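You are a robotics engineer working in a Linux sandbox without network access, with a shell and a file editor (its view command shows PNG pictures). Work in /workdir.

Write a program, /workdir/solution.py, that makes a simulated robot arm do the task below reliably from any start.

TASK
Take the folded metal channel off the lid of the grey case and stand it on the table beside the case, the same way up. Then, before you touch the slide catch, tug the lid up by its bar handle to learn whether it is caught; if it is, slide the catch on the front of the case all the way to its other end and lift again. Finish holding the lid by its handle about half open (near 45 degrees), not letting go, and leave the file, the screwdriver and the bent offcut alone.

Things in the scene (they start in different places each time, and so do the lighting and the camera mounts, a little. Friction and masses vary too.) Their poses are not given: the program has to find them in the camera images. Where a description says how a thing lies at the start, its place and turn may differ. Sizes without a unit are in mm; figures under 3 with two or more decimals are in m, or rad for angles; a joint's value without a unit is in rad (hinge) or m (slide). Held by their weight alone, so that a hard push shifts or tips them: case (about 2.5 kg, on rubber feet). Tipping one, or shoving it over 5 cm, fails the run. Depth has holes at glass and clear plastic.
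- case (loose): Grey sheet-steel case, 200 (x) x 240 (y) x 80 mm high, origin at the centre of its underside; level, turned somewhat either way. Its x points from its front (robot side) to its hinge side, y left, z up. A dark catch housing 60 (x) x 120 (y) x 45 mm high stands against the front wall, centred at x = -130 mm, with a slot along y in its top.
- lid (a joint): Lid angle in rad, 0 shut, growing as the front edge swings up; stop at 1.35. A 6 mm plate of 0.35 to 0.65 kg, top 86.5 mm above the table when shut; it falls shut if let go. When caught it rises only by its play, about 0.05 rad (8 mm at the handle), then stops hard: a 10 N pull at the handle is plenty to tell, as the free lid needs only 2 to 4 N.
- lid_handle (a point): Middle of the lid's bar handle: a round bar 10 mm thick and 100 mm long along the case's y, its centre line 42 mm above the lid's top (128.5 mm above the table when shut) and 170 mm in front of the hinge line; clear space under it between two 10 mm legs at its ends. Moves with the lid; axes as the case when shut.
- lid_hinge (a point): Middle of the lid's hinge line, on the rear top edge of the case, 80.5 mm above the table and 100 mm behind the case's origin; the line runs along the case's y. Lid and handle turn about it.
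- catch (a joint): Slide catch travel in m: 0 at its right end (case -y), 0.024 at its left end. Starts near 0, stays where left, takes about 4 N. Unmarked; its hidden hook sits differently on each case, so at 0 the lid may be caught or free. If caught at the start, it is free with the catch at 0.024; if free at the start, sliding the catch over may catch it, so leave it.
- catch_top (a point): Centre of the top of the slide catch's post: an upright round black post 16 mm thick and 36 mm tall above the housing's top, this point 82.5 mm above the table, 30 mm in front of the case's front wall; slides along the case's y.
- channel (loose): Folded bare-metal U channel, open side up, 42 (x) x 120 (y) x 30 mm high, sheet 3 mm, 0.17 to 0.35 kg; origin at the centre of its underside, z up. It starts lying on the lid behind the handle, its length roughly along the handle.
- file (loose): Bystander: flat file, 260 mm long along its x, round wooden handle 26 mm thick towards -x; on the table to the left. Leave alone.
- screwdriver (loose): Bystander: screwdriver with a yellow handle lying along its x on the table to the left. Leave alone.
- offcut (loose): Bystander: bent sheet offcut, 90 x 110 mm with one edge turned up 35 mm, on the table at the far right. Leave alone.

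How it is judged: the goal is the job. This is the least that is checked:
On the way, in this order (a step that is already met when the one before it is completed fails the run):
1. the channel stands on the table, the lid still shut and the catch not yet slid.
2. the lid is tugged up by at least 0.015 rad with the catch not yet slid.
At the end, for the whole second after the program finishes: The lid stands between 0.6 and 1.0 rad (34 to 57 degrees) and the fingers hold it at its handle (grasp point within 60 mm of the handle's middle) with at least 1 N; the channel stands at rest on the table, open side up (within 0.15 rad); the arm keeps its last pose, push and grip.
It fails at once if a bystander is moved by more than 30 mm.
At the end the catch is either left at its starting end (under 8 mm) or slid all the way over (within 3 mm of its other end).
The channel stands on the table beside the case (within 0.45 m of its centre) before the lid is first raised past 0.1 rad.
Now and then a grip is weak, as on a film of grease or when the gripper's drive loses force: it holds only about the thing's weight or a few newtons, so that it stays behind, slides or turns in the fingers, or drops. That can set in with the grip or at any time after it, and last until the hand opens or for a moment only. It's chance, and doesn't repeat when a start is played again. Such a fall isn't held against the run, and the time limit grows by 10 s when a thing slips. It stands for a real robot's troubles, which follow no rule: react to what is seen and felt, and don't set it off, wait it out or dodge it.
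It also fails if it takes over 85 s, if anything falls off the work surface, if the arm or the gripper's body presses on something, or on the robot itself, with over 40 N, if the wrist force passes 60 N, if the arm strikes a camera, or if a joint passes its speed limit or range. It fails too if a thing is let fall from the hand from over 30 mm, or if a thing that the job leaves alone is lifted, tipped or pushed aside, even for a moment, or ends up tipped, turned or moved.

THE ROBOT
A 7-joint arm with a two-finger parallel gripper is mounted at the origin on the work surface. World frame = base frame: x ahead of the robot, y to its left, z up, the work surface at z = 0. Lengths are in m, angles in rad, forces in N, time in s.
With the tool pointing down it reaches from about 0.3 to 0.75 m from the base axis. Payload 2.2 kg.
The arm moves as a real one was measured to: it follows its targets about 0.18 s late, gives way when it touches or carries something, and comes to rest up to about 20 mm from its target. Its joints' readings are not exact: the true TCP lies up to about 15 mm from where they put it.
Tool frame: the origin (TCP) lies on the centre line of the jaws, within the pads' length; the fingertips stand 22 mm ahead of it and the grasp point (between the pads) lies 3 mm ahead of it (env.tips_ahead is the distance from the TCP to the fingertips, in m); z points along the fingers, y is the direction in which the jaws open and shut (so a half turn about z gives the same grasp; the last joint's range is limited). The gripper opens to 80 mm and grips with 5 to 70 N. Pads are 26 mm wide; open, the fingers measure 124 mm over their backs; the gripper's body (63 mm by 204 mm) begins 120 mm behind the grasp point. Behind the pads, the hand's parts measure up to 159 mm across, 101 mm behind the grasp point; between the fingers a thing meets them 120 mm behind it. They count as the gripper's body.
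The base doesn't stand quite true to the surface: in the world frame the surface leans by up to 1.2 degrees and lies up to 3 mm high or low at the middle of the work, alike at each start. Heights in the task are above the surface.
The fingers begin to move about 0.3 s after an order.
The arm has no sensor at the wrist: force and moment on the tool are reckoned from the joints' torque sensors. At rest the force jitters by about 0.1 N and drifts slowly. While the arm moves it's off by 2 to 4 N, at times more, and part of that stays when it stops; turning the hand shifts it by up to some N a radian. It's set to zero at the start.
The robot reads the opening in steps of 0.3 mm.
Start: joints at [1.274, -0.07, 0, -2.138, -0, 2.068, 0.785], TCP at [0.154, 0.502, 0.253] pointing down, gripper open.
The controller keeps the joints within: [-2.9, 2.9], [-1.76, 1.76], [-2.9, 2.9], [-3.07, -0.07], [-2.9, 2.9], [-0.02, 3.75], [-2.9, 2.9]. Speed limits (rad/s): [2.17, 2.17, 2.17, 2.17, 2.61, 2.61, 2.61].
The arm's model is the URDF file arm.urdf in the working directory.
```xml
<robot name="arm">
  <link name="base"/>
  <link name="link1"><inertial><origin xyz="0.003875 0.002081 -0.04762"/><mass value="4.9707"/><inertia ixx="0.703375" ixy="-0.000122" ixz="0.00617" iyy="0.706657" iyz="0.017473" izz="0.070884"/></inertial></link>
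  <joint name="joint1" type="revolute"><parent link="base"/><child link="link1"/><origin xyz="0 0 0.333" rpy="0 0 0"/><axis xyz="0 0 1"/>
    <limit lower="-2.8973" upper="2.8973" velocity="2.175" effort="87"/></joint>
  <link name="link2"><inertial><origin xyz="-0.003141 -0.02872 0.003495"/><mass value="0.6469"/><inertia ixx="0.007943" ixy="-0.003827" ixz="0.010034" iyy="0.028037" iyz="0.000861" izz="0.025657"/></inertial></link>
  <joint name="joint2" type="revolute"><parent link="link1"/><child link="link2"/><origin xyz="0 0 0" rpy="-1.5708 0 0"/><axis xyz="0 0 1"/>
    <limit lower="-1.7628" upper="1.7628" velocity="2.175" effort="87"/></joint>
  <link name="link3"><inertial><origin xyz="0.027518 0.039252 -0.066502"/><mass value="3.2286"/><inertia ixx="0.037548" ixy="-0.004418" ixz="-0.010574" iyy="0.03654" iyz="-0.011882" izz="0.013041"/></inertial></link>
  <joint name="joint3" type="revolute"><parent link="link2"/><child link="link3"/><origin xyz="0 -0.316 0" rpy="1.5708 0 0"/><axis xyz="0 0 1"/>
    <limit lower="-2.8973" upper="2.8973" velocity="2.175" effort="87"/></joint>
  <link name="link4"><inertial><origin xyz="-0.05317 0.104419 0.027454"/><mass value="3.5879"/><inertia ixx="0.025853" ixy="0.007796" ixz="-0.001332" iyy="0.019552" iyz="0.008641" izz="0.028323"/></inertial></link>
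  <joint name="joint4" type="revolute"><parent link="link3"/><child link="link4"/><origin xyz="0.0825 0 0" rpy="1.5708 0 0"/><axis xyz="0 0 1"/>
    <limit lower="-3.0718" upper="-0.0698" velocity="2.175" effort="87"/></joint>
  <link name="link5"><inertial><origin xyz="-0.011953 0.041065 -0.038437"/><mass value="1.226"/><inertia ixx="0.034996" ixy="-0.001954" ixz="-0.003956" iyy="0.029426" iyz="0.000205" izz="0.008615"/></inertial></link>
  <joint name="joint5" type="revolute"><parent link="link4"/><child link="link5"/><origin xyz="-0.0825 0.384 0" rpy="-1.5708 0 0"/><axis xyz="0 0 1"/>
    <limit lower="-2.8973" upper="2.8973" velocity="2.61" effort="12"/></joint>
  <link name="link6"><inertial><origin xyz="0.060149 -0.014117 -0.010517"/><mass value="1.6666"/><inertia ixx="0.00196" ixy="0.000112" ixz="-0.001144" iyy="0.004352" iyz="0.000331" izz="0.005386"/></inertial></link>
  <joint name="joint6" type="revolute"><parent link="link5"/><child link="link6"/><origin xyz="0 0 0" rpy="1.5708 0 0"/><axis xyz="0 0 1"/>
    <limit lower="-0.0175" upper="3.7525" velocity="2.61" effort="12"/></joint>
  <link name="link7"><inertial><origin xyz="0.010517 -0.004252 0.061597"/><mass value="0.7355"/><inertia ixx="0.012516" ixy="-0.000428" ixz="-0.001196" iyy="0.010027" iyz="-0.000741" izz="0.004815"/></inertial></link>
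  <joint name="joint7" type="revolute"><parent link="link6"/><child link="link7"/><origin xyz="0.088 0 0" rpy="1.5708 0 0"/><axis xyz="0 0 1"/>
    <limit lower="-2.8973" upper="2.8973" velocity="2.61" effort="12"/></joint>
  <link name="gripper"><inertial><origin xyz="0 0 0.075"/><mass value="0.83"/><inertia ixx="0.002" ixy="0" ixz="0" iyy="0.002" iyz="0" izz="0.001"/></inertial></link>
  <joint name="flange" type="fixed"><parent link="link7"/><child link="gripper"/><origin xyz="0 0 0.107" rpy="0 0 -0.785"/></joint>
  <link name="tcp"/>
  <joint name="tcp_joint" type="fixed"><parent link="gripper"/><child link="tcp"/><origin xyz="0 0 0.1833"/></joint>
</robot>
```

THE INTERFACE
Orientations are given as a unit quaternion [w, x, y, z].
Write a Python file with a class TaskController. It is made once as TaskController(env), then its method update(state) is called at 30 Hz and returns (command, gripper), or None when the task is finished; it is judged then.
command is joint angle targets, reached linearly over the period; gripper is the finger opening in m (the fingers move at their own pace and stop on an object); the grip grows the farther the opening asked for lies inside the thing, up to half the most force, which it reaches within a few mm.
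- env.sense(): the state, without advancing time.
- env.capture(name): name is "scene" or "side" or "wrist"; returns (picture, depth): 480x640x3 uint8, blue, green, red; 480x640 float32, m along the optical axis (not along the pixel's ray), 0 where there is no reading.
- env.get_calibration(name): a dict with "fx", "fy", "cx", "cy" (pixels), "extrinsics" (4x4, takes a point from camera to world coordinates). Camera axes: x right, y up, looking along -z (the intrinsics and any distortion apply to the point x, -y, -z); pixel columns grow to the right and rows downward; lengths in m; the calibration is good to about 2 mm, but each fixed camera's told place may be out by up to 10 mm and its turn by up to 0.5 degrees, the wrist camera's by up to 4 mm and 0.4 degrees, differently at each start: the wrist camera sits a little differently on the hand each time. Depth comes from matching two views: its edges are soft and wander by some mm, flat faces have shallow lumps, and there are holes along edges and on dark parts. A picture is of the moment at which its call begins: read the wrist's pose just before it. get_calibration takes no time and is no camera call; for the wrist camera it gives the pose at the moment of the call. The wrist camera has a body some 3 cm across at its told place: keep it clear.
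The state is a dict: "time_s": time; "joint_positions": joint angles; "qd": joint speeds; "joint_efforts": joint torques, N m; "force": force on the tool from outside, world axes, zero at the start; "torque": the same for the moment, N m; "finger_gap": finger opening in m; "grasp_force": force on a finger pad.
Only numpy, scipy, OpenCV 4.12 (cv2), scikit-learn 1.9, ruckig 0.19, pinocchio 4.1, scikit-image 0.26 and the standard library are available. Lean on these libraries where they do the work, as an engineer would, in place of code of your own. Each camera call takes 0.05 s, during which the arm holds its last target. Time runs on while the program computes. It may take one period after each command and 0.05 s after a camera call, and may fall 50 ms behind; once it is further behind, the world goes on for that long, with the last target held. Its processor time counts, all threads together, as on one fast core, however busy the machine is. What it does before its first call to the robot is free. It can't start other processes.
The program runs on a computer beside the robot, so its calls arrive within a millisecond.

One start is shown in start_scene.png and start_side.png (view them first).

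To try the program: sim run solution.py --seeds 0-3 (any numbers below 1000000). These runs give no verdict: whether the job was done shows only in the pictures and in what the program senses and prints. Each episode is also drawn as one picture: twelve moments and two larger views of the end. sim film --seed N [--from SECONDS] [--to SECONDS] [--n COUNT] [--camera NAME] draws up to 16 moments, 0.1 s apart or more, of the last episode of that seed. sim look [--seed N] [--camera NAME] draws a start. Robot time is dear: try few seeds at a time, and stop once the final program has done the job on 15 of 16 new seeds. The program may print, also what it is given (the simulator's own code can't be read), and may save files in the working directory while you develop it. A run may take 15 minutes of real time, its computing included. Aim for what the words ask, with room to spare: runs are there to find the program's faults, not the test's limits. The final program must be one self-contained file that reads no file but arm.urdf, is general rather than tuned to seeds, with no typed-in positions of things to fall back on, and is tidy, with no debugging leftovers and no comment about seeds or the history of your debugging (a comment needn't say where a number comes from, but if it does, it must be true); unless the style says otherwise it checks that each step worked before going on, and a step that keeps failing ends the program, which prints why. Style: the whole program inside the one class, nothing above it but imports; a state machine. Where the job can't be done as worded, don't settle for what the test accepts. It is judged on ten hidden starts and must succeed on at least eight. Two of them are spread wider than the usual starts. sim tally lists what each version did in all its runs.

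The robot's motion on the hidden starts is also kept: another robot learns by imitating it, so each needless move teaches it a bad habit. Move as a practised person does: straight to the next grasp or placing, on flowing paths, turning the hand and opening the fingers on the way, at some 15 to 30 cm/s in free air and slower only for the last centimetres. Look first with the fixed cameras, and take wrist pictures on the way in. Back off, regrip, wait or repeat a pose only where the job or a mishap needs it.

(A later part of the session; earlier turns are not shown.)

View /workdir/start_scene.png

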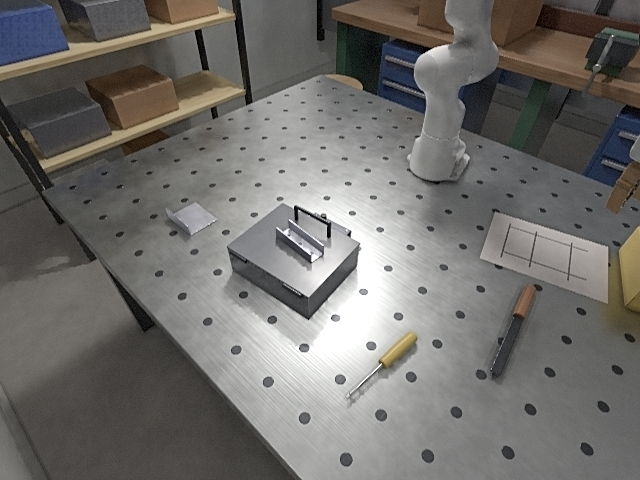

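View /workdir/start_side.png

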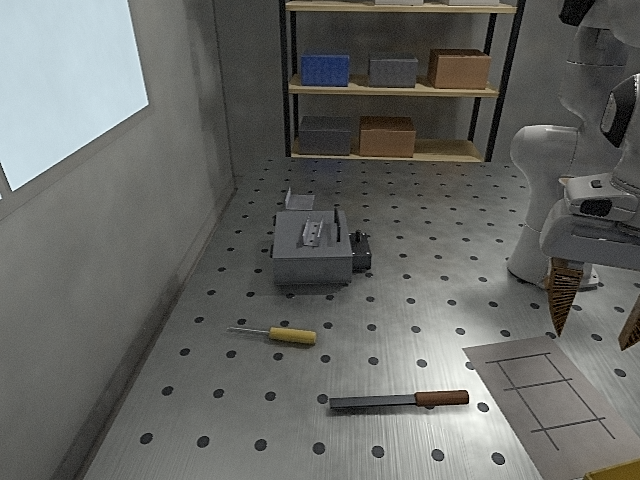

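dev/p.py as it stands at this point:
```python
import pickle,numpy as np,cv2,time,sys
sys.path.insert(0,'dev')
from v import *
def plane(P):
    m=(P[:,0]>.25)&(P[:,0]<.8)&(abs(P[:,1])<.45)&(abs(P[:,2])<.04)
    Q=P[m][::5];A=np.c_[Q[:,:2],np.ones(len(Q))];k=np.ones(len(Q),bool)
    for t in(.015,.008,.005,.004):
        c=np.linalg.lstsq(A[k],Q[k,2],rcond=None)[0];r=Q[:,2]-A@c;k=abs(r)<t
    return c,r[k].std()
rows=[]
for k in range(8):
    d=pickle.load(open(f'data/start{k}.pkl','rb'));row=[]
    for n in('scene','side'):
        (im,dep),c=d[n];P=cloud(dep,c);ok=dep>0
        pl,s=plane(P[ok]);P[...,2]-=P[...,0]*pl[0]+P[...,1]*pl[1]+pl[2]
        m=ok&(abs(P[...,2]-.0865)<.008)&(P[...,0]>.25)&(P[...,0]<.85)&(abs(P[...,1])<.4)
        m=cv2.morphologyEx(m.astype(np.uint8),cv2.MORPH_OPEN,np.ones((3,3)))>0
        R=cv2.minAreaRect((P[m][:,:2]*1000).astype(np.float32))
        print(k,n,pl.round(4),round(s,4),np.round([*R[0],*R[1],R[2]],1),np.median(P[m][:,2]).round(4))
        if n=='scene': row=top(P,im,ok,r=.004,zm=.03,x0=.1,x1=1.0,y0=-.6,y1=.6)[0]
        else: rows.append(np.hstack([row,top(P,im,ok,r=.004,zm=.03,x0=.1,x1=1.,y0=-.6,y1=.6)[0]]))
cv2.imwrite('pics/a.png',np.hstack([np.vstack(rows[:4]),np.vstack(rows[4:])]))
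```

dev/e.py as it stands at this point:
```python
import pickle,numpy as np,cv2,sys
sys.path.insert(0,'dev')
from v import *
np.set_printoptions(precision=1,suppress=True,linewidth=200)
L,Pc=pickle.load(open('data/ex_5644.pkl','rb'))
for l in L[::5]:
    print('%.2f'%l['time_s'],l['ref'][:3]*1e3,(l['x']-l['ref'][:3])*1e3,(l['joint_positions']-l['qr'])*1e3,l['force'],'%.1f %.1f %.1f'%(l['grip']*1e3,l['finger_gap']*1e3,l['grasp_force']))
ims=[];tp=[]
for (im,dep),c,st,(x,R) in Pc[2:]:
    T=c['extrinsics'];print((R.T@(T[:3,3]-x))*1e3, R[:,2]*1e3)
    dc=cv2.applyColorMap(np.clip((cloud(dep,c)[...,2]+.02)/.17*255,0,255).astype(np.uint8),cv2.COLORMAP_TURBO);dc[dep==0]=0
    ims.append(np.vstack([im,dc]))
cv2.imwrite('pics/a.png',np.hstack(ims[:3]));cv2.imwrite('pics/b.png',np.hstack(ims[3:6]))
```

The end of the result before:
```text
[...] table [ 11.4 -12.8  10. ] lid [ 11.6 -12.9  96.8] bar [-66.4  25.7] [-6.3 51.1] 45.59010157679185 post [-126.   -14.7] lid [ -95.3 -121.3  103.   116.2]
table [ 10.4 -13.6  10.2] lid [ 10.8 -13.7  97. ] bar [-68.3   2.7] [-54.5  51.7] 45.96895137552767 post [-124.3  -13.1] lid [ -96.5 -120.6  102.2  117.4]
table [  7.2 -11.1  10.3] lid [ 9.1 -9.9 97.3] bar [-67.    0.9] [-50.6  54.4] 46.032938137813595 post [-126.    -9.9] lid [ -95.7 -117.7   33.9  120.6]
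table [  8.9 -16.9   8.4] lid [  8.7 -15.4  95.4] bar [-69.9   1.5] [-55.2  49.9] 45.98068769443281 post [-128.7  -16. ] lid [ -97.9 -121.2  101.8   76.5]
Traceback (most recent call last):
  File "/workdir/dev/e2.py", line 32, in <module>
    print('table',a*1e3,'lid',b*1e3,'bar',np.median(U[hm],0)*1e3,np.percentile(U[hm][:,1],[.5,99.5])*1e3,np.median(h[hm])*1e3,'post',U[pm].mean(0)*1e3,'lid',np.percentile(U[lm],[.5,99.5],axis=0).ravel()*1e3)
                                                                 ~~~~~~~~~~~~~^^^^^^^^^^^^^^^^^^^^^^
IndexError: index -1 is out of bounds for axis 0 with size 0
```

```bash
cd /workdir; cat > solution.py <<'E'
from collections import deque
from types import SimpleNamespace

import cv2
import numpy as np
import pinocchio as pin
from ruckig import InputParameter, Ruckig, Trajectory
from scipy import ndimage
from scipy.optimize import least_squares


class TaskController:
    """Clears the channel off the case, tugs the lid, frees it if caught, holds it half open.

    Each state is a generator that yields once per control period and returns the name of the
    next state. The hand always points down, so its pose is (x, y, z, yaw); things that lie
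    flat have a pose (x, y, yaw), and heights are measured from the table's plane.
    """

    # Case frame: x from the front to the hinge, y to the left.
    LID_HALF = np.array([0.100, 0.120])
    LID_TOP = 0.0865
    LID_THICKNESS = 0.006
    HINGE_X, HINGE_HEIGHT = 0.100, 0.0805
    BAR_X, BAR_HEIGHT, BAR_THICKNESS = -0.070, 0.1285, 0.010
    BAR_RADIUS = np.hypot(HINGE_X - BAR_X, BAR_HEIGHT - HINGE_HEIGHT)
    BAR_BEARING = np.arctan2(BAR_HEIGHT - HINGE_HEIGHT, HINGE_X - BAR_X)
    HOUSING_TOP = 0.0465
    POST_X, POST_TOP, POST_RADIUS, POST_END = -0.130, 0.0825, 0.008, 0.012
    CHANNEL_LENGTH, CHANNEL_WIDTH, CHANNEL_HEIGHT = 0.120, 0.042, 0.030
    TOOL_LENGTH, OFFCUT_WIDTH = 0.24, 0.09
    HALF_OPEN = np.pi / 4

    # Arm and hand.
    DT = 1 / 30
    LAG = 0.19
    STICTION = np.array([0.005, 0.011, 0.004, 0.013, 0.012, 0.016, 0.018])
    JOINT_STEP = 0.8 * DT * np.array([2.17, 2.17, 2.17, 2.17, 2.61, 2.61, 2.61])
    FAST, MEDIUM, SLOW = 0.28, 0.16, 0.07
    PAD_HALF = 0.013
    WIDE, CHANNEL_GAP, BAR_GAP = 0.080, 0.068, 0.036
    TIP_CLEARANCE = 0.006

    # Table map used to choose where the channel goes.
    MAP_CORNER, MAP_CELL, MAP_SHAPE = np.array([0.15, -0.65]), 0.005, (170, 260)

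    MAX_TRIES = 5
    TIME_LIMIT = 82.0

    def __init__(self, env):
        self.model = pin.buildModelFromUrdf("arm.urdf")
        self.data = self.model.createData()
        self.tcp = self.model.getFrameId("tcp")
        self.timer = Ruckig(1)
        self.env = env
        self.tips = env.tips_ahead

        self.states = {
            "survey": self.survey,
            "grasp_channel": self.grasp_channel,
            "carry_channel": self.carry_channel,
            "check_channel": self.check_channel,
            "recover_channel": self.recover_channel,
            "grasp_handle": self.grasp_handle,
            "lift_lid": self.lift_lid,
            "slide_catch": self.slide_catch,
            "hold_lid": self.hold_lid,
        }
        self.tries = dict.fromkeys(self.states, 0)
        self.state = None
        self.running = None

        self.now = None             # latest robot state
        self.hand = None            # measured hand pose
        self.goal = None            # hand pose once all legs have run
        self.legs = []              # overlapping motions that add up to the planned path
        self.q_plan = None
        self.command = None
        self.plan_history = deque(maxlen=20)
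        self.hand_history = deque(maxlen=7)
        self.heading = np.zeros(7)  # direction in which each joint last moved, -1 to 1
        self.trim = np.zeros(7)
        self.in_contact = False
        self.opening = self.WIDE

        self.camera_shift = np.zeros(3)
        self.table = None           # z = table . (x, y, 1)
        self.case = None
        self.channel = None
        self.channel_base = self.LID_TOP
        self.blocked = None
        self.lid_angle = 0.0        # how far along the lid's arc the hand has been sent
        self.arc_offset = np.zeros(4)
        self.catch_slid = False

    # ------------------------------------------------------------------ state machine

    def update(self, state):
        self.now = state
        self.hand = self.hand_pose(state["joint_positions"])
        self.hand_history.append(self.hand)
        if self.state is None:
            self.q_plan = np.array(state["joint_positions"])
            self.command = self.q_plan.copy()
            self.goal = self.hand.copy()
            self.enter("survey")
        if state["time_s"] > self.TIME_LIMIT:
            self.enter(self.fail("out of time"))
        while self.running is not None:
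            try:
                next(self.running)
                return self.servo(), self.opening
            except StopIteration as end:
                self.enter(end.value)
        return None

    def enter(self, name):
        if name in self.states and self.tries[name] >= self.MAX_TRIES:
            name = self.fail(f"{name} did not work in {self.MAX_TRIES} tries")
        self.state, self.running = name, None
        if name in self.states:
            self.tries[name] += 1
            self.running = self.states[name]()

    def report(self, text):
        print(f"{self.now['time_s']:5.1f} s  {self.state}: {text}")

    def fail(self, reason):
        self.report(f"giving up, {reason}")
        return "failed"

    # ------------------------------------------------------------------ states

    def survey(self):
        """Find the case, the channel and the free table with the fixed cameras."""
        self.calibrate_wrist()
        sightings = []
        for name in ("scene", "side"):
            view = self.look(name)
            table = self.fit_table(view)
            case = self.find_case(view, table)
            if case is not None:
                sightings.append((view, table, case))
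        if not sightings:
            self.report("no case in sight")
            yield
            return "survey"
        self.table = np.mean([table for _, table, _ in sightings], axis=0)
        self.case = np.mean([case for _, _, case in sightings], axis=0)
        rims = np.vstack([self.rims_on_lid(*sighting) for sighting in sightings])
        channel = self.find_channel(rims)
        if channel is None:
            self.report("no channel in sight")
            yield
            return "survey"
        self.channel = self.compose(self.case, channel)
        self.blocked = self.map_table(sightings)

        over = self.channel_pose(self.LID_TOP + 0.15)
        self.move(over, self.FAST)
        yield from self.until_within(0.07)
        self.move(self.channel_pose(self.LID_TOP + 0.09), self.MEDIUM)
        return "grasp_channel"

    def grasp_channel(self):
        """Measure the channel on the way down and grip its walls at mid-length."""
        yield from self.until_above(0.02)
        if not self.locate_channel(self.channel_base):
            return "recover_channel"
        self.opening = self.CHANNEL_GAP
        grasp = self.channel_pose(self.channel_base + self.TIP_CLEARANCE)
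        if not (yield from self.descend(grasp, self.CHANNEL_HEIGHT - self.TIP_CLEARANCE)):
            self.report("the fingers met something on the way down")
            return "recover_channel"
        if not (yield from self.grip(self.CHANNEL_WIDTH)):
            yield from self.release(self.CHANNEL_GAP)
            return "recover_channel"
        return "carry_channel"

    def carry_channel(self):
        """Lift the channel over the handle's height and set it down on free table."""
        spot = self.choose_spot()
        if spot is None:
            yield from self.release(self.CHANNEL_GAP)
            return self.fail("no free table beside the case")
        grasp, start = self.goal.copy(), self.hand[2]
        self.in_contact = False
        self.move(self.pose(grasp[:2], self.BAR_HEIGHT + 0.026, grasp[3]), self.MEDIUM)
        yield from self.until(lambda: self.hand[2] > start + 0.012, 1.5)
        if not self.channel_firm():
            self.report("the channel slips in the fingers")
            self.stop()
            self.move(grasp, self.SLOW)
            yield from self.until_settled()
            yield from self.release(self.CHANNEL_GAP)
            return "recover_channel"

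        def lost():
            return self.now["finger_gap"] < self.CHANNEL_WIDTH - 0.010

        yield from self.until_within(0.015, lost)
        if not lost():
            self.move(self.pose(spot, self.BAR_HEIGHT + 0.026, grasp[3]), self.FAST)
            yield from self.until_within(0.045, lost)
        rest = self.pose(spot, self.TIP_CLEARANCE, grasp[3])
        if not lost():
            self.move(rest + [0, 0, 0.012, 0], 0.22)
            yield from self.until_within(0.012, lost)
        if not lost():
            self.move(rest - [0, 0, 0.012, 0], 0.04)
            yield from self.until(lambda: lost() or self.hand[2] < rest[2] + 0.012, 0.8)
            self.in_contact = True
            unloaded = self.now["force"][2]
            yield from self.until(lambda: lost() or self.now["force"][2] > unloaded + 3.0, 1.0)
        self.stop()
        self.channel = np.array([*self.hand[:2], grasp[3]])
        if lost():
            self.report("the channel fell from the fingers")
            return "recover_channel"
        self.move(np.r_[self.goal[:2], self.hand[2] - 0.002, self.goal[3]], self.SLOW)
        yield from self.release(self.CHANNEL_GAP)
        return "check_channel"

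    def check_channel(self):
        """Rise from the channel, and see on the way that it stands open side up."""
        self.move(self.pose(self.goal[:2], self.BAR_HEIGHT + 0.05, self.goal[3]), self.FAST)
        yield from self.until(lambda: self.tip_height() > 0.05, 2.0)
        if not self.locate_channel(0.0):
            self.report("the channel is not standing where it was put")
            return "recover_channel"
        self.report("the channel stands on the table")
        return "grasp_handle"

    def recover_channel(self):
        """Look for the channel from above; fetch it again unless it stands on the table."""
        self.in_contact = False
        self.opening = self.WIDE
        self.stop()
        self.move(self.pose(self.goal[:2], self.LID_TOP + 0.10, self.goal[3]), self.MEDIUM)
        yield from self.until_settled()
        for base in (self.LID_TOP, 0.0):
            if self.locate_channel(base, reach=0.25):
                if base == 0.0:
                    self.report("the channel stands on the table")
                    return "grasp_handle"
                self.move(self.channel_pose(base + 0.08), self.MEDIUM)
                return "grasp_channel"
        return "recover_channel"

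    def grasp_handle(self):
        """Come down on the bar, measuring the case on the way, and grip it at its middle."""
        self.in_contact = False
        clear = self.BAR_HEIGHT + 0.012
        if self.tip_height(self.goal) < clear + 0.015:
            self.move(self.pose(self.goal[:2], clear + 0.025, self.goal[3]), self.MEDIUM)
        yield from self.until(lambda: self.tip_height(self.planned()) > clear - 0.02, 2.0)
        self.opening = self.BAR_GAP
        self.move(self.case_pose(self.BAR_X, 0.0, clear + 0.025), self.FAST)
        yield from self.until_above(0.03)
        if not self.locate_case(self.look("wrist")):
            self.report("the lid is not where it was")
            yield from self.until_settled()
            return "grasp_handle"
        if not (yield from self.descend(self.bar_pose(0.0), self.tips + self.BAR_THICKNESS / 2)):
            self.report("the fingers met something on the way down")
            return "grasp_handle"
        if not (yield from self.grip(self.BAR_THICKNESS)):
            yield from self.release(self.BAR_GAP)
            return "grasp_handle"
        self.lid_angle = 0.0
        return "lift_lid"

    def lift_lid(self):
        """Tug the lid: if it comes, swing it on to half open; if it stops hard, it is caught."""
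        start, unloaded = self.hand[2], self.now["force"].copy()

        def rise():
            return self.hand[2] - start

        def pull():
            return unloaded[2] - self.now["force"][2]

        def stopped():
            stalled = self.hand[2] - self.hand_history[0][2] < 0.0015
            return pull() > 11.0 or (stalled and rise() > 0.004 and pull() > 7.5)

        self.swing(0.25, 0.03)
        yield from self.until(lambda: self.bar_lost() or stopped() or rise() > 0.015, 3.0)
        held_back = stopped()
        angle = self.measure_lid()
        self.report(f"pull {pull():.1f} N, hand up {rise() * 1e3:.0f} mm, lid at {angle:.3f} rad")
        if held_back and 0.02 < angle < 0.075:
            self.report("the lid is caught")
            yield from self.shut_lid()
            return "slide_catch"
        if self.bar_lost() or not angle > 0.065:
            self.report("the lid did not follow the hand")
            yield from self.shut_lid()
            return "grasp_handle"

        self.swing(self.HALF_OPEN, 0.12)
        yield from self.until_settled(lambda: self.bar_lost() or pull() > 14.0)
        if self.bar_lost() or pull() > 14.0:
            self.report("the handle slipped" if self.bar_lost() else "the lid jams")
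            yield from self.shut_lid()
            return "grasp_handle"
        return "hold_lid"

    def slide_catch(self):
        """Push the post to its left end with the side of the shut fingers."""
        clear, low = self.BAR_HEIGHT + 0.012, self.HOUSING_TOP + 0.011
        behind = self.POST_RADIUS + self.PAD_HALF
        lead_in = behind + 0.009
        self.in_contact = False
        self.move(self.pose(self.goal[:2], clear + 0.012, self.goal[3]), self.MEDIUM)
        yield from self.until(lambda: self.tip_height(self.planned()) > clear - 0.01, 2.0)
        self.opening = 0.0
        self.move(self.case_pose(self.POST_X, -self.POST_END - lead_in, clear + 0.012), self.MEDIUM)
        yield from self.until_within(0.02)
        self.move(self.goal - [0, 0, 0.035, 0], self.MEDIUM)
        yield from self.until_above(0.015)
        post = self.locate_post()
        if post is None:
            self.report("no post in sight")
            yield from self.until_settled()
            return "slide_catch"
        beside = self.case_pose(self.POST_X, post - lead_in, low)
        if not (yield from self.descend(beside, self.LID_TOP - low)):
            self.report("the fingers met something on the way down")
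            return "slide_catch"

        left = np.array([-np.sin(self.case[2]), np.cos(self.case[2])])
        unloaded = self.now["force"].copy()

        def push():
            return (unloaded - self.now["force"])[:2] @ left

        def at_end():
            stalled = (self.hand - self.hand_history[0])[:2] @ left < 0.002
            there = self.to_local(self.case, self.hand[:2])[1] + behind > self.POST_END - 0.005
            return push() > 12.0 or (stalled and there and push() > 5.0)

        self.in_contact = True
        self.move(self.case_pose(self.POST_X, self.POST_END - behind + 0.045, low), 0.045)
        yield from self.until(at_end, 3.0)
        self.stop()
        post = self.locate_post()
        self.report(f"push {push():.1f} N, post at {post} (start {self.to_local(self.case, beside[:2])[1] + lead_in:.4f})")
        self.move(self.case_pose(self.POST_X, self.POST_END - lead_in, low), self.MEDIUM)
        yield from self.until_within(0.008)
        if post is None or post < self.POST_END - 0.003:
            self.report("the catch is not all the way over")
            return "slide_catch"
        self.catch_slid = True
        return "grasp_handle"

    def hold_lid(self):
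        """Check that the lid stays half open with the bar well inside the pads."""
        first = self.measure_lid()
        yield from self.until(self.bar_lost, 0.3)
        angle = self.measure_lid()
        slid = self.bar_pose(angle)[2] - self.hand[2]
        self.report(f"lid at {first:.3f} {angle:.3f} rad, slid {slid:.4f}, grip {self.now['grasp_force']:.0f} N")
        if self.bar_lost() or not abs(slid) < 0.014 or self.now["grasp_force"] < 3.0:
            self.report("the handle is slipping")
            yield from self.shut_lid()
            return "grasp_handle"
        if abs(angle - self.HALF_OPEN) > 0.08 or abs(angle - first) > 0.02:
            self.swing(self.lid_angle + self.HALF_OPEN - angle, self.SLOW)
            yield from self.until_settled(self.bar_lost)
            return "hold_lid"
        self.report("done")
        return "done"

    # ------------------------------------------------------------------ shared steps

    def descend(self, target, depth):
        """Line up over the target, then sink the last `depth` slowly. False if obstructed."""
        unloaded = self.now["force"][2]

        def obstructed():
            return self.now["force"][2] > unloaded + 8.0

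        def lined_up():
            offset = np.linalg.norm(self.planned()[:2] - target[:2])
            return offset < 0.004 or self.planned()[2] - target[2] - depth > 2.5 * offset + 0.01

        self.move(np.r_[target[:2], self.goal[2], target[3]], self.MEDIUM)
        yield from self.until(lined_up, 1.0)
        self.move(target, 0.10)
        yield from self.until_within(0.0, obstructed)
        yield from self.until(lambda: obstructed() or self.hand[2] < target[2] + 0.004, 0.8)
        if obstructed():
            self.stop()
        return not obstructed()

    def grip(self, width):
        """Close the fingers; True if they press firmly on something of this width."""
        self.opening = 0.0
        yield from self.until(lambda: self.now["finger_gap"] < width + 0.006, 1.2)
        self.in_contact = True
        yield from self.until(lambda: self.now["grasp_force"] > 20.0, 0.6)
        gap, force = self.now["finger_gap"], self.now["grasp_force"]
        if abs(gap - width) < 0.005 and force > 10.0:
            return True
        self.report(f"poor grip, {gap * 1e3:.0f} mm and {force:.0f} N")
        return False

    def release(self, opening):
        self.opening = opening
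        free = min(self.now["finger_gap"] + 0.008, opening - 0.002)
        yield from self.until(lambda: self.now["finger_gap"] > free, 1.2)
        self.in_contact = False

    def shut_lid(self):
        """Let the lid down along its arc, if it is still in the hand, and let go."""
        self.stop()
        if not self.bar_lost():
            self.lid_angle = self.arc_angle(self.goal)
            self.swing(0.0, 0.12)
            yield from self.until_within(0.004, self.bar_lost)
            self.stop() if self.bar_lost() else None
        yield from self.release(self.BAR_GAP)

    def bar_lost(self):
        return self.now["finger_gap"] < self.BAR_THICKNESS / 2

    # ------------------------------------------------------------------ waiting

    def until(self, condition, timeout):
        for _ in range(round(timeout / self.DT)):
            if condition():
                return
            yield

    def until_within(self, distance, abort=lambda: False):
        """Wait until the planned path has at most this far to go."""
        while self.legs and not abort():
            if np.linalg.norm((self.goal - self.planned())[:3]) <= distance:
                return
            yield

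    def until_above(self, distance):
        """Wait until the hand itself is about over its goal, and turned to it."""
        def above():
            left = self.goal - self.hand
            return np.linalg.norm(left[:2]) < distance and abs(left[3]) < 0.25
        yield from self.until(above, 5.0)

    def until_settled(self, abort=lambda: False):
        yield from self.until_within(0.0, abort)
        yield from self.until(abort, 1.5 * self.LAG)

    # ------------------------------------------------------------------ motion

    def move(self, target, speed):
        """Add a straight leg; it blends with whatever legs are still running."""
        step = np.asarray(target) - self.goal
        length = max(np.linalg.norm(step[:3]), 0.2 * abs(step[3]))
        self.add_leg(lambda share: share * step, length, speed)

    def swing(self, angle, speed):
        """Add a leg along the handle's arc, to this lid angle."""
        start, self.lid_angle = self.lid_angle, angle
        origin = self.bar_pose(start)
        self.add_leg(lambda share: self.bar_pose(start + share * (angle - start)) - origin,
                     self.BAR_RADIUS * abs(angle - start), speed)

    def add_leg(self, path, length, speed):
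        if length < 1e-5:
            return
        limits, timing = InputParameter(1), Trajectory(1)
        limits.current_position, limits.target_position = [0.0], [length]
        limits.max_velocity, limits.max_acceleration, limits.max_jerk = [speed], [0.8], [5.0]
        self.timer.calculate(limits, timing)
        leg = SimpleNamespace(path=path, step=path(1.0), length=length, timing=timing, clock=0.0)
        self.legs.append(leg)
        self.goal = self.goal + leg.step

    def stop(self):
        self.goal, self.legs = self.planned(), []

    def planned(self):
        pose = self.goal.copy()
        for leg in self.legs:
            pose += leg.path(leg.timing.at_time(leg.clock)[0][0] / leg.length) - leg.step
        return pose

    def servo(self):
        """Joint targets for this period: the plan, plus allowances for stiction and sag."""
        for leg in self.legs:
            leg.clock += self.DT
        self.legs = [leg for leg in self.legs if leg.clock < leg.timing.duration]
        q = self.solve_joints(self.planned(), self.q_plan)
        self.heading = np.clip(self.heading + (q - self.q_plan) / 0.003, -1.0, 1.0)
        self.q_plan = q

        time = self.now["time_s"]
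        self.plan_history.append(np.r_[time + self.DT, q])
        if not self.in_contact:
            past = np.array(self.plan_history)
            due = np.array([np.interp(time - self.LAG, past[:, 0], row) for row in past.T[1:]])
            calm = 1 / (1 + (self.now["qd"] / 0.2) ** 2)
            self.trim += 2.5 * self.DT * calm * (due - self.now["joint_positions"])
            self.trim = np.clip(self.trim, -0.05, 0.05)

        wanted = np.clip(q + self.heading * self.STICTION + self.trim,
                         self.model.lowerPositionLimit + 0.05, self.model.upperPositionLimit - 0.05)
        self.command = self.command + np.clip(wanted - self.command, -self.JOINT_STEP, self.JOINT_STEP)
        return self.command

    def tool_frame(self, q):
        pin.framesForwardKinematics(self.model, self.data, np.asarray(q))
        return self.data.oMf[self.tcp].copy()

    def hand_pose(self, q):
        frame = self.tool_frame(q)
        yaw = np.arctan2(frame.rotation[1, 0], frame.rotation[0, 0])
        return np.r_[frame.translation, (yaw + np.pi / 2) % (2 * np.pi) - np.pi / 2]

    def solve_joints(self, pose, q):
        """Newton steps from q to the pose, with the third joint left as it is."""
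        rotation = pin.rpy.rpyToMatrix(np.pi, 0.0, pose[3])
        for _ in range(3):
            frame = self.tool_frame(q)
            error = np.r_[pose[:3] - frame.translation, pin.log3(rotation @ frame.rotation.T)]
            jacobian = pin.computeFrameJacobian(
                self.model, self.data, q, self.tcp, pin.LOCAL_WORLD_ALIGNED)
            jacobian[:, 2] = 0.0
            q = q + jacobian.T @ np.linalg.solve(jacobian @ jacobian.T + 1e-5 * np.eye(6), error)
        return q

    # ------------------------------------------------------------------ geometry

    @staticmethod
    def turn(angle):
        return np.array([[np.cos(angle), -np.sin(angle)], [np.sin(angle), np.cos(angle)]])

    def to_local(self, frame, xy):
        return (xy - frame[:2]) @ self.turn(frame[2])

    def to_world(self, frame, xy):
        return xy @ self.turn(frame[2]).T + frame[:2]

    def compose(self, frame, local):
        return np.r_[self.to_world(frame, local[:2]), frame[2] + local[2]]

    @staticmethod
    def heights(points, table):
        return points[..., 2] - points[..., 0] * table[0] - points[..., 1] * table[1] - table[2]

    def tip_height(self, pose=None):
        return self.heights(self.hand if pose is None else pose, self.table) - self.tips

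    def pose(self, xy, tip_height, yaw):
        """Hand pose that has the fingertips this high above the table."""
        return np.r_[xy, self.table @ np.r_[xy, 1.0] + tip_height + self.tips, yaw]

    def case_pose(self, x, y, tip_height):
        """Hand pose over a point of the case, with the jaws across the bar."""
        xy = self.to_world(self.case, np.array([x, y]))
        return self.pose(xy, tip_height, self.case[2] + np.pi / 2)

    def bar_pose(self, lid_angle):
        bearing = self.BAR_BEARING + lid_angle
        height = self.HINGE_HEIGHT + self.BAR_RADIUS * np.sin(bearing)
        return self.case_pose(self.HINGE_X - self.BAR_RADIUS * np.cos(bearing), 0.0, height - self.tips)

    def arc_angle(self, pose):
        """Lid angle at which the bar lies nearest to this hand pose."""
        ahead = self.HINGE_X - self.to_local(self.case, pose[:2])[0]
        return np.arctan2(self.heights(pose, self.table) - self.HINGE_HEIGHT, ahead) - self.BAR_BEARING

    def channel_pose(self, tip_height):
        """Hand pose over the channel: of its two turns, the one nearer to the handle grasp."""
        yaw = self.case[2] + (self.channel[2] - self.case[2]) % np.pi
        if yaw - np.arctan2(self.channel[1], self.channel[0]) > 3.45:
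            yaw -= np.pi
        return self.pose(self.channel[:2], tip_height, yaw)

    @staticmethod
    def box_distance(xy, half):
        """Signed distance from the outline of a centred rectangle."""
        over = np.abs(xy) - half
        return np.linalg.norm(np.maximum(over, 0), axis=-1) + np.minimum(over.max(axis=-1), 0)

    def case_distance(self, case, xy):
        """Distance from the footprint of the case and its catch housing."""
        local = self.to_local(case, xy)
        return np.minimum(self.box_distance(local, self.LID_HALF),
                          self.box_distance(local - [self.POST_X, 0.0], [0.03, 0.06]))

    # ------------------------------------------------------------------ perception

    def look(self, name):
        """Depth picture as world points; the wrist's also in the tool frame, fingers masked."""
        tool = self.tool_frame(self.env.sense()["joint_positions"])
        lens = self.env.get_calibration(name)
        step = 2 if name == "wrist" else 1
        depth = self.env.capture(name)[1][::step, ::step]
        rows, columns = np.ogrid[0:480:step, 0:640:step]
        across = ((columns - lens["cx"]) / lens["fx"]).astype(np.float32)
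        up = ((lens["cy"] - rows) / lens["fy"]).astype(np.float32)
        seen = np.dstack([across * depth, up * depth, -depth])
        camera = np.array(lens["extrinsics"])
        view = SimpleNamespace(valid=depth > 0)
        if name == "wrist":
            camera[:3, 3] += tool.rotation @ self.camera_shift
            view.in_tool = cv2.transform(seen, (tool.inverse().homogeneous @ camera)[:3])
            x, z = view.in_tool[..., 0], view.in_tool[..., 2]
            view.fingers = view.valid & (x < self.PAD_HALF + 0.003) & (z < self.tips + 0.002)
            view.valid &= ~self.grow(view.fingers, 3)
        view.points, view.origin = cv2.transform(seen, camera[:3]), camera[:3, 3]
        return view

    @staticmethod
    def grow(mask, pixels):
        return cv2.dilate(mask.astype(np.uint8), np.ones((2 * pixels + 1,) * 2, np.uint8)) > 0

    def calibrate_wrist(self):
        """Correct the wrist camera's place so that it sees the open fingers where they are."""
        view = self.look("wrist")
        x, y, z = view.in_tool[view.valid | view.fingers].T
        pads = (np.abs(z + 0.02) < 0.03) & (np.abs(np.abs(y) - 0.04) < 0.02)
        inner = pads & (np.abs(x) < 0.005)
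        faces = [y[inner & (side * y > 0)] for side in (1, -1)]
        if min(map(len, faces)) > 20:
            shift = [self.PAD_HALF - np.percentile(x[pads], 90), -np.mean([np.median(f) for f in faces]), 0]
            self.camera_shift = self.camera_shift + np.clip(shift, -0.005, 0.005)

    @staticmethod
    def fit_table(view):
        points = view.points[::4, ::4][view.valid[::4, ::4]].astype(float)
        x, y, z = points.T
        points = points[(x > 0.2) & (x < 0.85) & (np.abs(y) < 0.5) & (np.abs(z) < 0.04)]
        if len(points) < 200:
            return None
        basis, z = np.c_[points[:, :2], np.ones(len(points))], points[:, 2]
        plane = np.array([0.0, 0.0, np.median(z)])
        for tolerance in (0.015, 0.007, 0.004):
            flat = np.abs(z - basis @ plane) < tolerance
            plane = np.linalg.lstsq(basis[flat], z[flat], rcond=None)[0]
        return plane

    def find_case(self, view, table):
        """Case pose from the largest patch at the lid's height, or None."""
        if table is None:
            return None
        x, y = view.points[..., 0], view.points[..., 1]
        lid = view.valid & (np.abs(self.heights(view.points, table) - self.LID_TOP) < 0.008)
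        lid &= (x > 0.2) & (x < 0.95) & (np.abs(y) < 0.5)
        lid = cv2.morphologyEx(lid.astype(np.uint8), cv2.MORPH_OPEN, np.ones((3, 3), np.uint8)) > 0
        if lid.sum() < 300:
            return None
        labels = cv2.connectedComponents(self.grow(lid, 4).astype(np.uint8))[1]
        lid &= labels == np.bincount(labels[lid]).argmax()
        centre, size, degrees = cv2.minAreaRect(np.ascontiguousarray(view.points[lid][:, :2]))
        if np.abs(np.sort(size) - 2 * self.LID_HALF).max() > 0.035:
            return None
        yaw = np.radians(degrees if size[0] < size[1] else degrees + 90)
        return np.r_[centre, (yaw + np.pi / 2) % np.pi - np.pi / 2]

    def locate_case(self, view):
        """Refine the table plane and the case pose from the shut lid's outline and its bar."""
        table = self.fit_table(view)
        if table is None:
            return False
        height = self.heights(view.points, table)
        on_lid = view.valid & (np.abs(height - self.LID_TOP) < 0.004)
        below = view.valid & (height < self.LID_TOP - 0.015)
        edge = view.valid & self.grow(on_lid, 1) & self.grow(below, 1)
        eye = self.heights(view.origin, table)
        scale = (eye - self.LID_TOP) / (eye - height[edge])
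        outline = (view.origin[:2] + (view.points[edge][:, :2] - view.origin[:2]) * scale[:, None])[::2]
        bar = view.points[view.valid & (np.abs(height - self.BAR_HEIGHT - 0.005) < 0.004)][:, :2]
        bar = bar[::1 + len(bar) // 100]

        def misfit(case):
            return np.r_[self.box_distance(self.to_local(case, outline), self.LID_HALF),
                         0.5 * (self.to_local(case, bar)[:, 0] - self.BAR_X),
                         0.1 * (case - self.case)]

        case = self.case
        for spread in (0.008, 0.0015):
            case = least_squares(misfit, case, loss="cauchy", f_scale=spread,
                                 x_scale=[1, 1, 8], max_nfev=8).x
        if np.sum(np.abs(misfit(case)[:len(outline)]) < 0.003) < 40:
            return False
        self.table, self.case = table, case
        return True

    def rims_on_lid(self, view, table, case):
        """Case-frame points that stand on the lid as high as the channel's walls."""
        height = self.heights(view.points, table) - self.LID_TOP
        local = self.to_local(case, view.points[view.valid & (height > 0.008) & (height < 0.036)][:, :2])
        off_handle = self.box_distance(local - [self.BAR_X, 0.0], [0.012, 0.058]) > 0
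        return local[off_handle & (self.box_distance(local, self.LID_HALF) < 0.03)]

    def find_channel(self, rims):
        """Pose of the channel-sized rectangle that covers the most of these points, or None."""
        if len(rims) < 40:
            return None
        rims = rims[::1 + len(rims) // 1500]
        cell, middle = 0.004, np.median(rims, axis=0)
        window = (round(self.CHANNEL_WIDTH / cell) + 1, round(self.CHANNEL_LENGTH / cell) + 1)
        best = (0, None)
        for yaw in np.radians(np.arange(0, 180, 6)):
            cells = np.clip(np.rint((rims - middle) @ self.turn(yaw) / cell).astype(int) + 50, 0, 100)
            counts = np.bincount(cells @ [101, 1], minlength=101 ** 2).reshape(101, 101)
            cover = cv2.boxFilter(counts.astype(np.float32), -1, window, normalize=False,
                                  borderType=cv2.BORDER_CONSTANT)
            if cover.max() > best[0]:
                at = (np.array(np.unravel_index(cover.argmax(), cover.shape)) - 50) * cell
                best = (cover.max(), np.r_[middle + self.turn(yaw) @ at, yaw])
        return best[1]

    def locate_channel(self, base, reach=0.10):
        """Measure the channel with the wrist camera; True if it stands upright at this height."""
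        view = self.look("wrist")
        if base > 0:
            if not self.locate_case(view):
                return False
            rims = self.to_world(self.case, self.rims_on_lid(view, self.table, self.case))
            height = self.heights(view.points, self.table) - base
        else:
            table = self.fit_table(view)
            height = self.heights(view.points, self.table if table is None else table)
            rims = view.points[view.valid & (height > 0.012) & (height < 0.036)][:, :2]
            rims = rims[self.case_distance(self.case, rims) > 0.008]
        channel = self.find_channel(rims[np.linalg.norm(rims - self.channel[:2], axis=1) < reach])
        if channel is None:
            return False

        half = np.array([self.CHANNEL_LENGTH, self.CHANNEL_WIDTH]) / 2
        tall = view.points[view.valid & (height > 0.016) & (height < 0.036)][:, :2]
        tall = tall[self.box_distance(self.to_local(channel, tall), half) < 0.008]
        if len(tall) < 40:
            return False
        tall = tall[::1 + len(tall) // 400]

        def off_walls(change):
            local = self.to_local(self.compose(channel, np.r_[0.0, change]), tall)
            return np.abs(local[:, 1]) - (half[1] - 0.0015)

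        fit = least_squares(off_walls, [0.0, 0.0], loss="cauchy", f_scale=0.002, x_scale=[1, 20], max_nfev=10)
        channel = self.compose(channel, np.r_[0.0, fit.x])
        walls = self.to_local(channel, tall[np.abs(fit.fun) < 0.004])
        if min(np.sum(walls[:, 1] > 0), np.sum(walls[:, 1] < 0)) < 15:
            return False
        ends = np.percentile(walls[:, 0], [0.5, 99.5])
        channel = self.compose(channel, np.array([ends.mean(), 0.0, 0.0]))
        local = self.to_local(channel, view.points[view.valid][:, :2])
        floor = height[view.valid][(np.abs(local[:, 0]) < 0.045) & (np.abs(local[:, 1]) < 0.010)]
        self.report(f"DBG channel {self.to_local(self.case, channel[:2]).round(4)} {np.degrees(channel[2]-self.case[2]):.0f} len {np.ptp(ends):.4f} floor {np.median(floor):.4f} moved {(channel-self.channel).round(3)} case {self.case.round(4)} shift {self.camera_shift.round(4)}")
        if len(floor) < 20 or abs(np.median(floor) - 0.003) > 0.006:
            return False
        self.channel, self.channel_base = channel, base
        return True

    def channel_firm(self):
        """True if the walls' rims lie level in the hand, at the depth they were gripped at."""
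        view = self.look("wrist")
        x, y, z = view.in_tool[view.valid].T
        wall = (np.abs(np.abs(y) - self.CHANNEL_WIDTH / 2) < 0.005) & (np.abs(z) < 0.06)
        gripped = self.tips + self.TIP_CLEARANCE - self.CHANNEL_HEIGHT
        for ahead in (0.028, 0.048):
            rim = z[wall & (np.abs(x - ahead) < 0.005)]
            self.report(f"DBG rim {len(rim)} {np.percentile(rim, 10) - gripped if len(rim) else 0:.4f}")
            if len(rim) < 5 or abs(np.percentile(rim, 10) - gripped) > 0.009:
                return False
        return True

    def locate_post(self):
        """The post's place along the case's y, or None."""
        view = self.look("wrist")
        if not self.locate_case(view):
            return None
        top = view.valid & (np.abs(self.heights(view.points, self.table) - self.POST_TOP) < 0.004)
        x, y = self.to_local(self.case, view.points[top][:, :2]).T
        post = y[(np.abs(x - self.POST_X) < 0.014) & (np.abs(y) < 0.03)]
        return np.percentile(post, 98) - self.POST_RADIUS + 0.001 if len(post) > 15 else None

    def measure_lid(self):
        """The lid's angle: the commonest bearing of the depth points about the hinge."""
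        view = self.look("wrist")
        points = view.points[view.valid][::3]
        x, y = self.to_local(self.case, points[:, :2]).T
        ahead, up = self.HINGE_X - x, self.heights(points, self.table) - self.HINGE_HEIGHT
        radius = np.hypot(ahead, up)
        plate = (np.abs(y) < 0.11) & (radius > 0.08) & (radius < 0.19) & (up > -0.005)
        if plate.sum() < 100:
            return np.nan
        angles = np.arctan2(up[plate], ahead[plate]) - np.arcsin(self.LID_THICKNESS / radius[plate])
        counts, bins = np.histogram(angles, np.arange(-0.1, 1.5, 0.02))
        return np.median(angles[np.abs(angles - bins[counts.argmax()] - 0.01) < 0.04])

    def map_cells(self, xy):
        cells = np.rint((xy - self.MAP_CORNER) / self.MAP_CELL).astype(int)
        return np.clip(cells[..., 0], 0, self.MAP_SHAPE[0] - 1), np.clip(cells[..., 1], 0, self.MAP_SHAPE[1] - 1)

    def map_table(self, sightings):
        """Map of the table that is unseen, or may be taken by something other than the case."""
        seen, raised = np.zeros(self.MAP_SHAPE, bool), np.zeros(self.MAP_SHAPE, bool)
        for view, table, case in sightings:
            height = self.heights(view.points, table)
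            seen[self.map_cells(view.points[view.valid & (np.abs(height) < 0.007)][:, :2])] = True
            things = view.points[view.valid & (height > 0.007) & (height < 0.045)][:, :2]
            things = things[self.case_distance(case, things) > 0.03]
            raised[self.map_cells(things)] = True
        raised[[0, -1]] = raised[:, [0, -1]] = False
        blocked = (raised | ~self.grow(seen, 2)).astype(np.uint8)

        # Depth misses the screwdriver's shaft and the offcut's flat, so leave room for them.
        labels, count = ndimage.label(self.grow(raised, 1))
        for label in range(1, count + 1):
            cells = np.argwhere(raised & (labels == label))
            if len(cells) < 8:
                continue
            middle = cells.mean(axis=0)
            axis = np.linalg.svd(cells - middle, full_matrices=False)[2][0]
            length = np.ptp(cells @ axis)
            on_right = self.MAP_CORNER[1] + middle[1] * self.MAP_CELL < self.case[1]
            reach = length / 2 if on_right else max(length / 2, self.TOOL_LENGTH / self.MAP_CELL - length / 2)
            width = round(2 * self.OFFCUT_WIDTH / self.MAP_CELL) if on_right else 2
            ends = [tuple(map(int, (middle + side * reach * axis)[::-1])) for side in (1, -1)]
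            cv2.line(blocked, *ends, 1, width)
        return blocked > 0

    def choose_spot(self):
        """Near place where the channel and the open fingers keep clear of everything, or None."""
        room = cv2.distanceTransform((~self.blocked).astype(np.uint8), cv2.DIST_L2, 5) * self.MAP_CELL
        spots = self.to_world(self.case, np.mgrid[-0.33:0.2:0.015, -0.345:0.35:0.015].reshape(2, -1).T)
        radius = np.linalg.norm(spots, axis=1)
        from_bar = self.box_distance(self.to_local(self.case, spots) - [self.BAR_X, 0.0], [0.0, 0.05])
        spots = spots[(radius > 0.35) & (radius < 0.70) & (from_bar > 0.14)
                      & (np.linalg.norm(spots - self.case[:2], axis=1) < 0.36)]
        quarter = np.array([[0.06, 0.021], [0.06, 0.0], [0.03, 0.021], [0.013, 0.056], [0.0, 0.0]])
        outline = np.vstack([quarter * signs for signs in ([1, 1], [1, -1], [-1, 1], [-1, -1])])
        covered = spots[:, None] + outline @ self.turn(self.goal[3]).T
        to_things = room[self.map_cells(covered)].min(axis=1)
        to_case = self.case_distance(self.case, covered).min(axis=1)
        cost = (np.linalg.norm(spots - self.channel[:2], axis=1) + 3 * np.maximum(0.06 - to_things, 0)
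                + 3 * np.maximum(0.045 - to_case, 0))
        cost[(to_things < 0.035) | (to_case < 0.03)] = np.inf
        return spots[cost.argmin()] if np.isfinite(cost).any() else None
E
cat > dev/off.py <<'E'
import pickle,numpy as np,cv2,sys,time,glob
sys.path.insert(0,'.');sys.path.insert(0,'dev')
from solution import TaskController as T
np.set_printoptions(precision=4,suppress=True,linewidth=200)
class Env:
    tips_ahead=.022
    def __init__(s,d):s.d=d
    def sense(s):return s.d['state']
    def capture(s,n):return s.d[n][0]
    def get_calibration(s,n):return s.d[n][1]
out=[]
for k in range(8):
    d=pickle.load(open(f'data/start{k}.pkl','rb'));c=T(Env(d));t=time.process_time();c.update(d['state']);t=time.process_time()-t
    t2=time.process_time();sp=c.choose_spot();t2=time.process_time()-t2
    print(k,'%.3f %.3f'%(t,t2),c.case,c.to_local(c.case,c.channel[:2]),np.degrees(c.channel[2]-c.case[2]).round(),c.camera_shift,sp)
    im=np.dstack([c.blocked*120]*3).astype(np.uint8);im=cv2.resize(im,None,fx=2,fy=2,interpolation=0)
    def poly(f,h,col):
        p=(c.to_world(f,np.array([[1,1],[1,-1],[-1,-1],[-1,1]])*h)-c.MAP_CORNER)/c.MAP_CELL*2
        cv2.polylines(im,[p[:,::-1].astype(np.int32)],True,col)
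    poly(c.case,c.LID_HALF,(0,255,0));poly(c.channel,[.06,.021],(0,255,255));poly(np.r_[sp,c.channel[2]],[.06,.021],(0,0,255))
    out.append(im[::-1,::-1])
cv2.imwrite('pics/a.png',np.hstack([np.vstack(out[:4]),np.vstack(out[4:])]))
E
OMP_NUM_THREADS=1 OPENBLAS_NUM_THREADS=1 python dev/off.py
```

View /workdir/pics/a.png

```text
0 0.199 0.005 [ 0.5494 -0.1518 -0.0012] [0.0382 0.0045] 102.0 [-0.0001 -0.0004  0.    ] None
Traceback (most recent call last):
  File "/workdir/dev/off.py", line 20, in <module>
    poly(c.case,c.LID_HALF,(0,255,0));poly(c.channel,[.06,.021],(0,255,255));poly(np.r_[sp,c.channel[2]],[.06,.021],(0,0,255))
                                                                             ~~~~^^^^^^^^^^^^^^^^^^^^^^^^^^^^^^^^^^^^^^^^^^^^^
  File "/workdir/dev/off.py", line 18, in poly
    p=(c.to_world(f,np.array([[1,1],[1,-1],[-1,-1],[-1,1]])*h)-c.MAP_CORNER)/c.MAP_CELL*2
       ~~~~~~~~~~^^^^^^^^^^^^^^^^^^^^^^^^^^^^^^^^^^^^^^^^^^^^^
  File "/workdir/solution.py", line 543, in to_world
    return xy @ self.turn(frame[2]).T + frame[:2]
                          ~~~~~^^^
IndexError: index 2 is out of bounds for axis 0 with size 2
```

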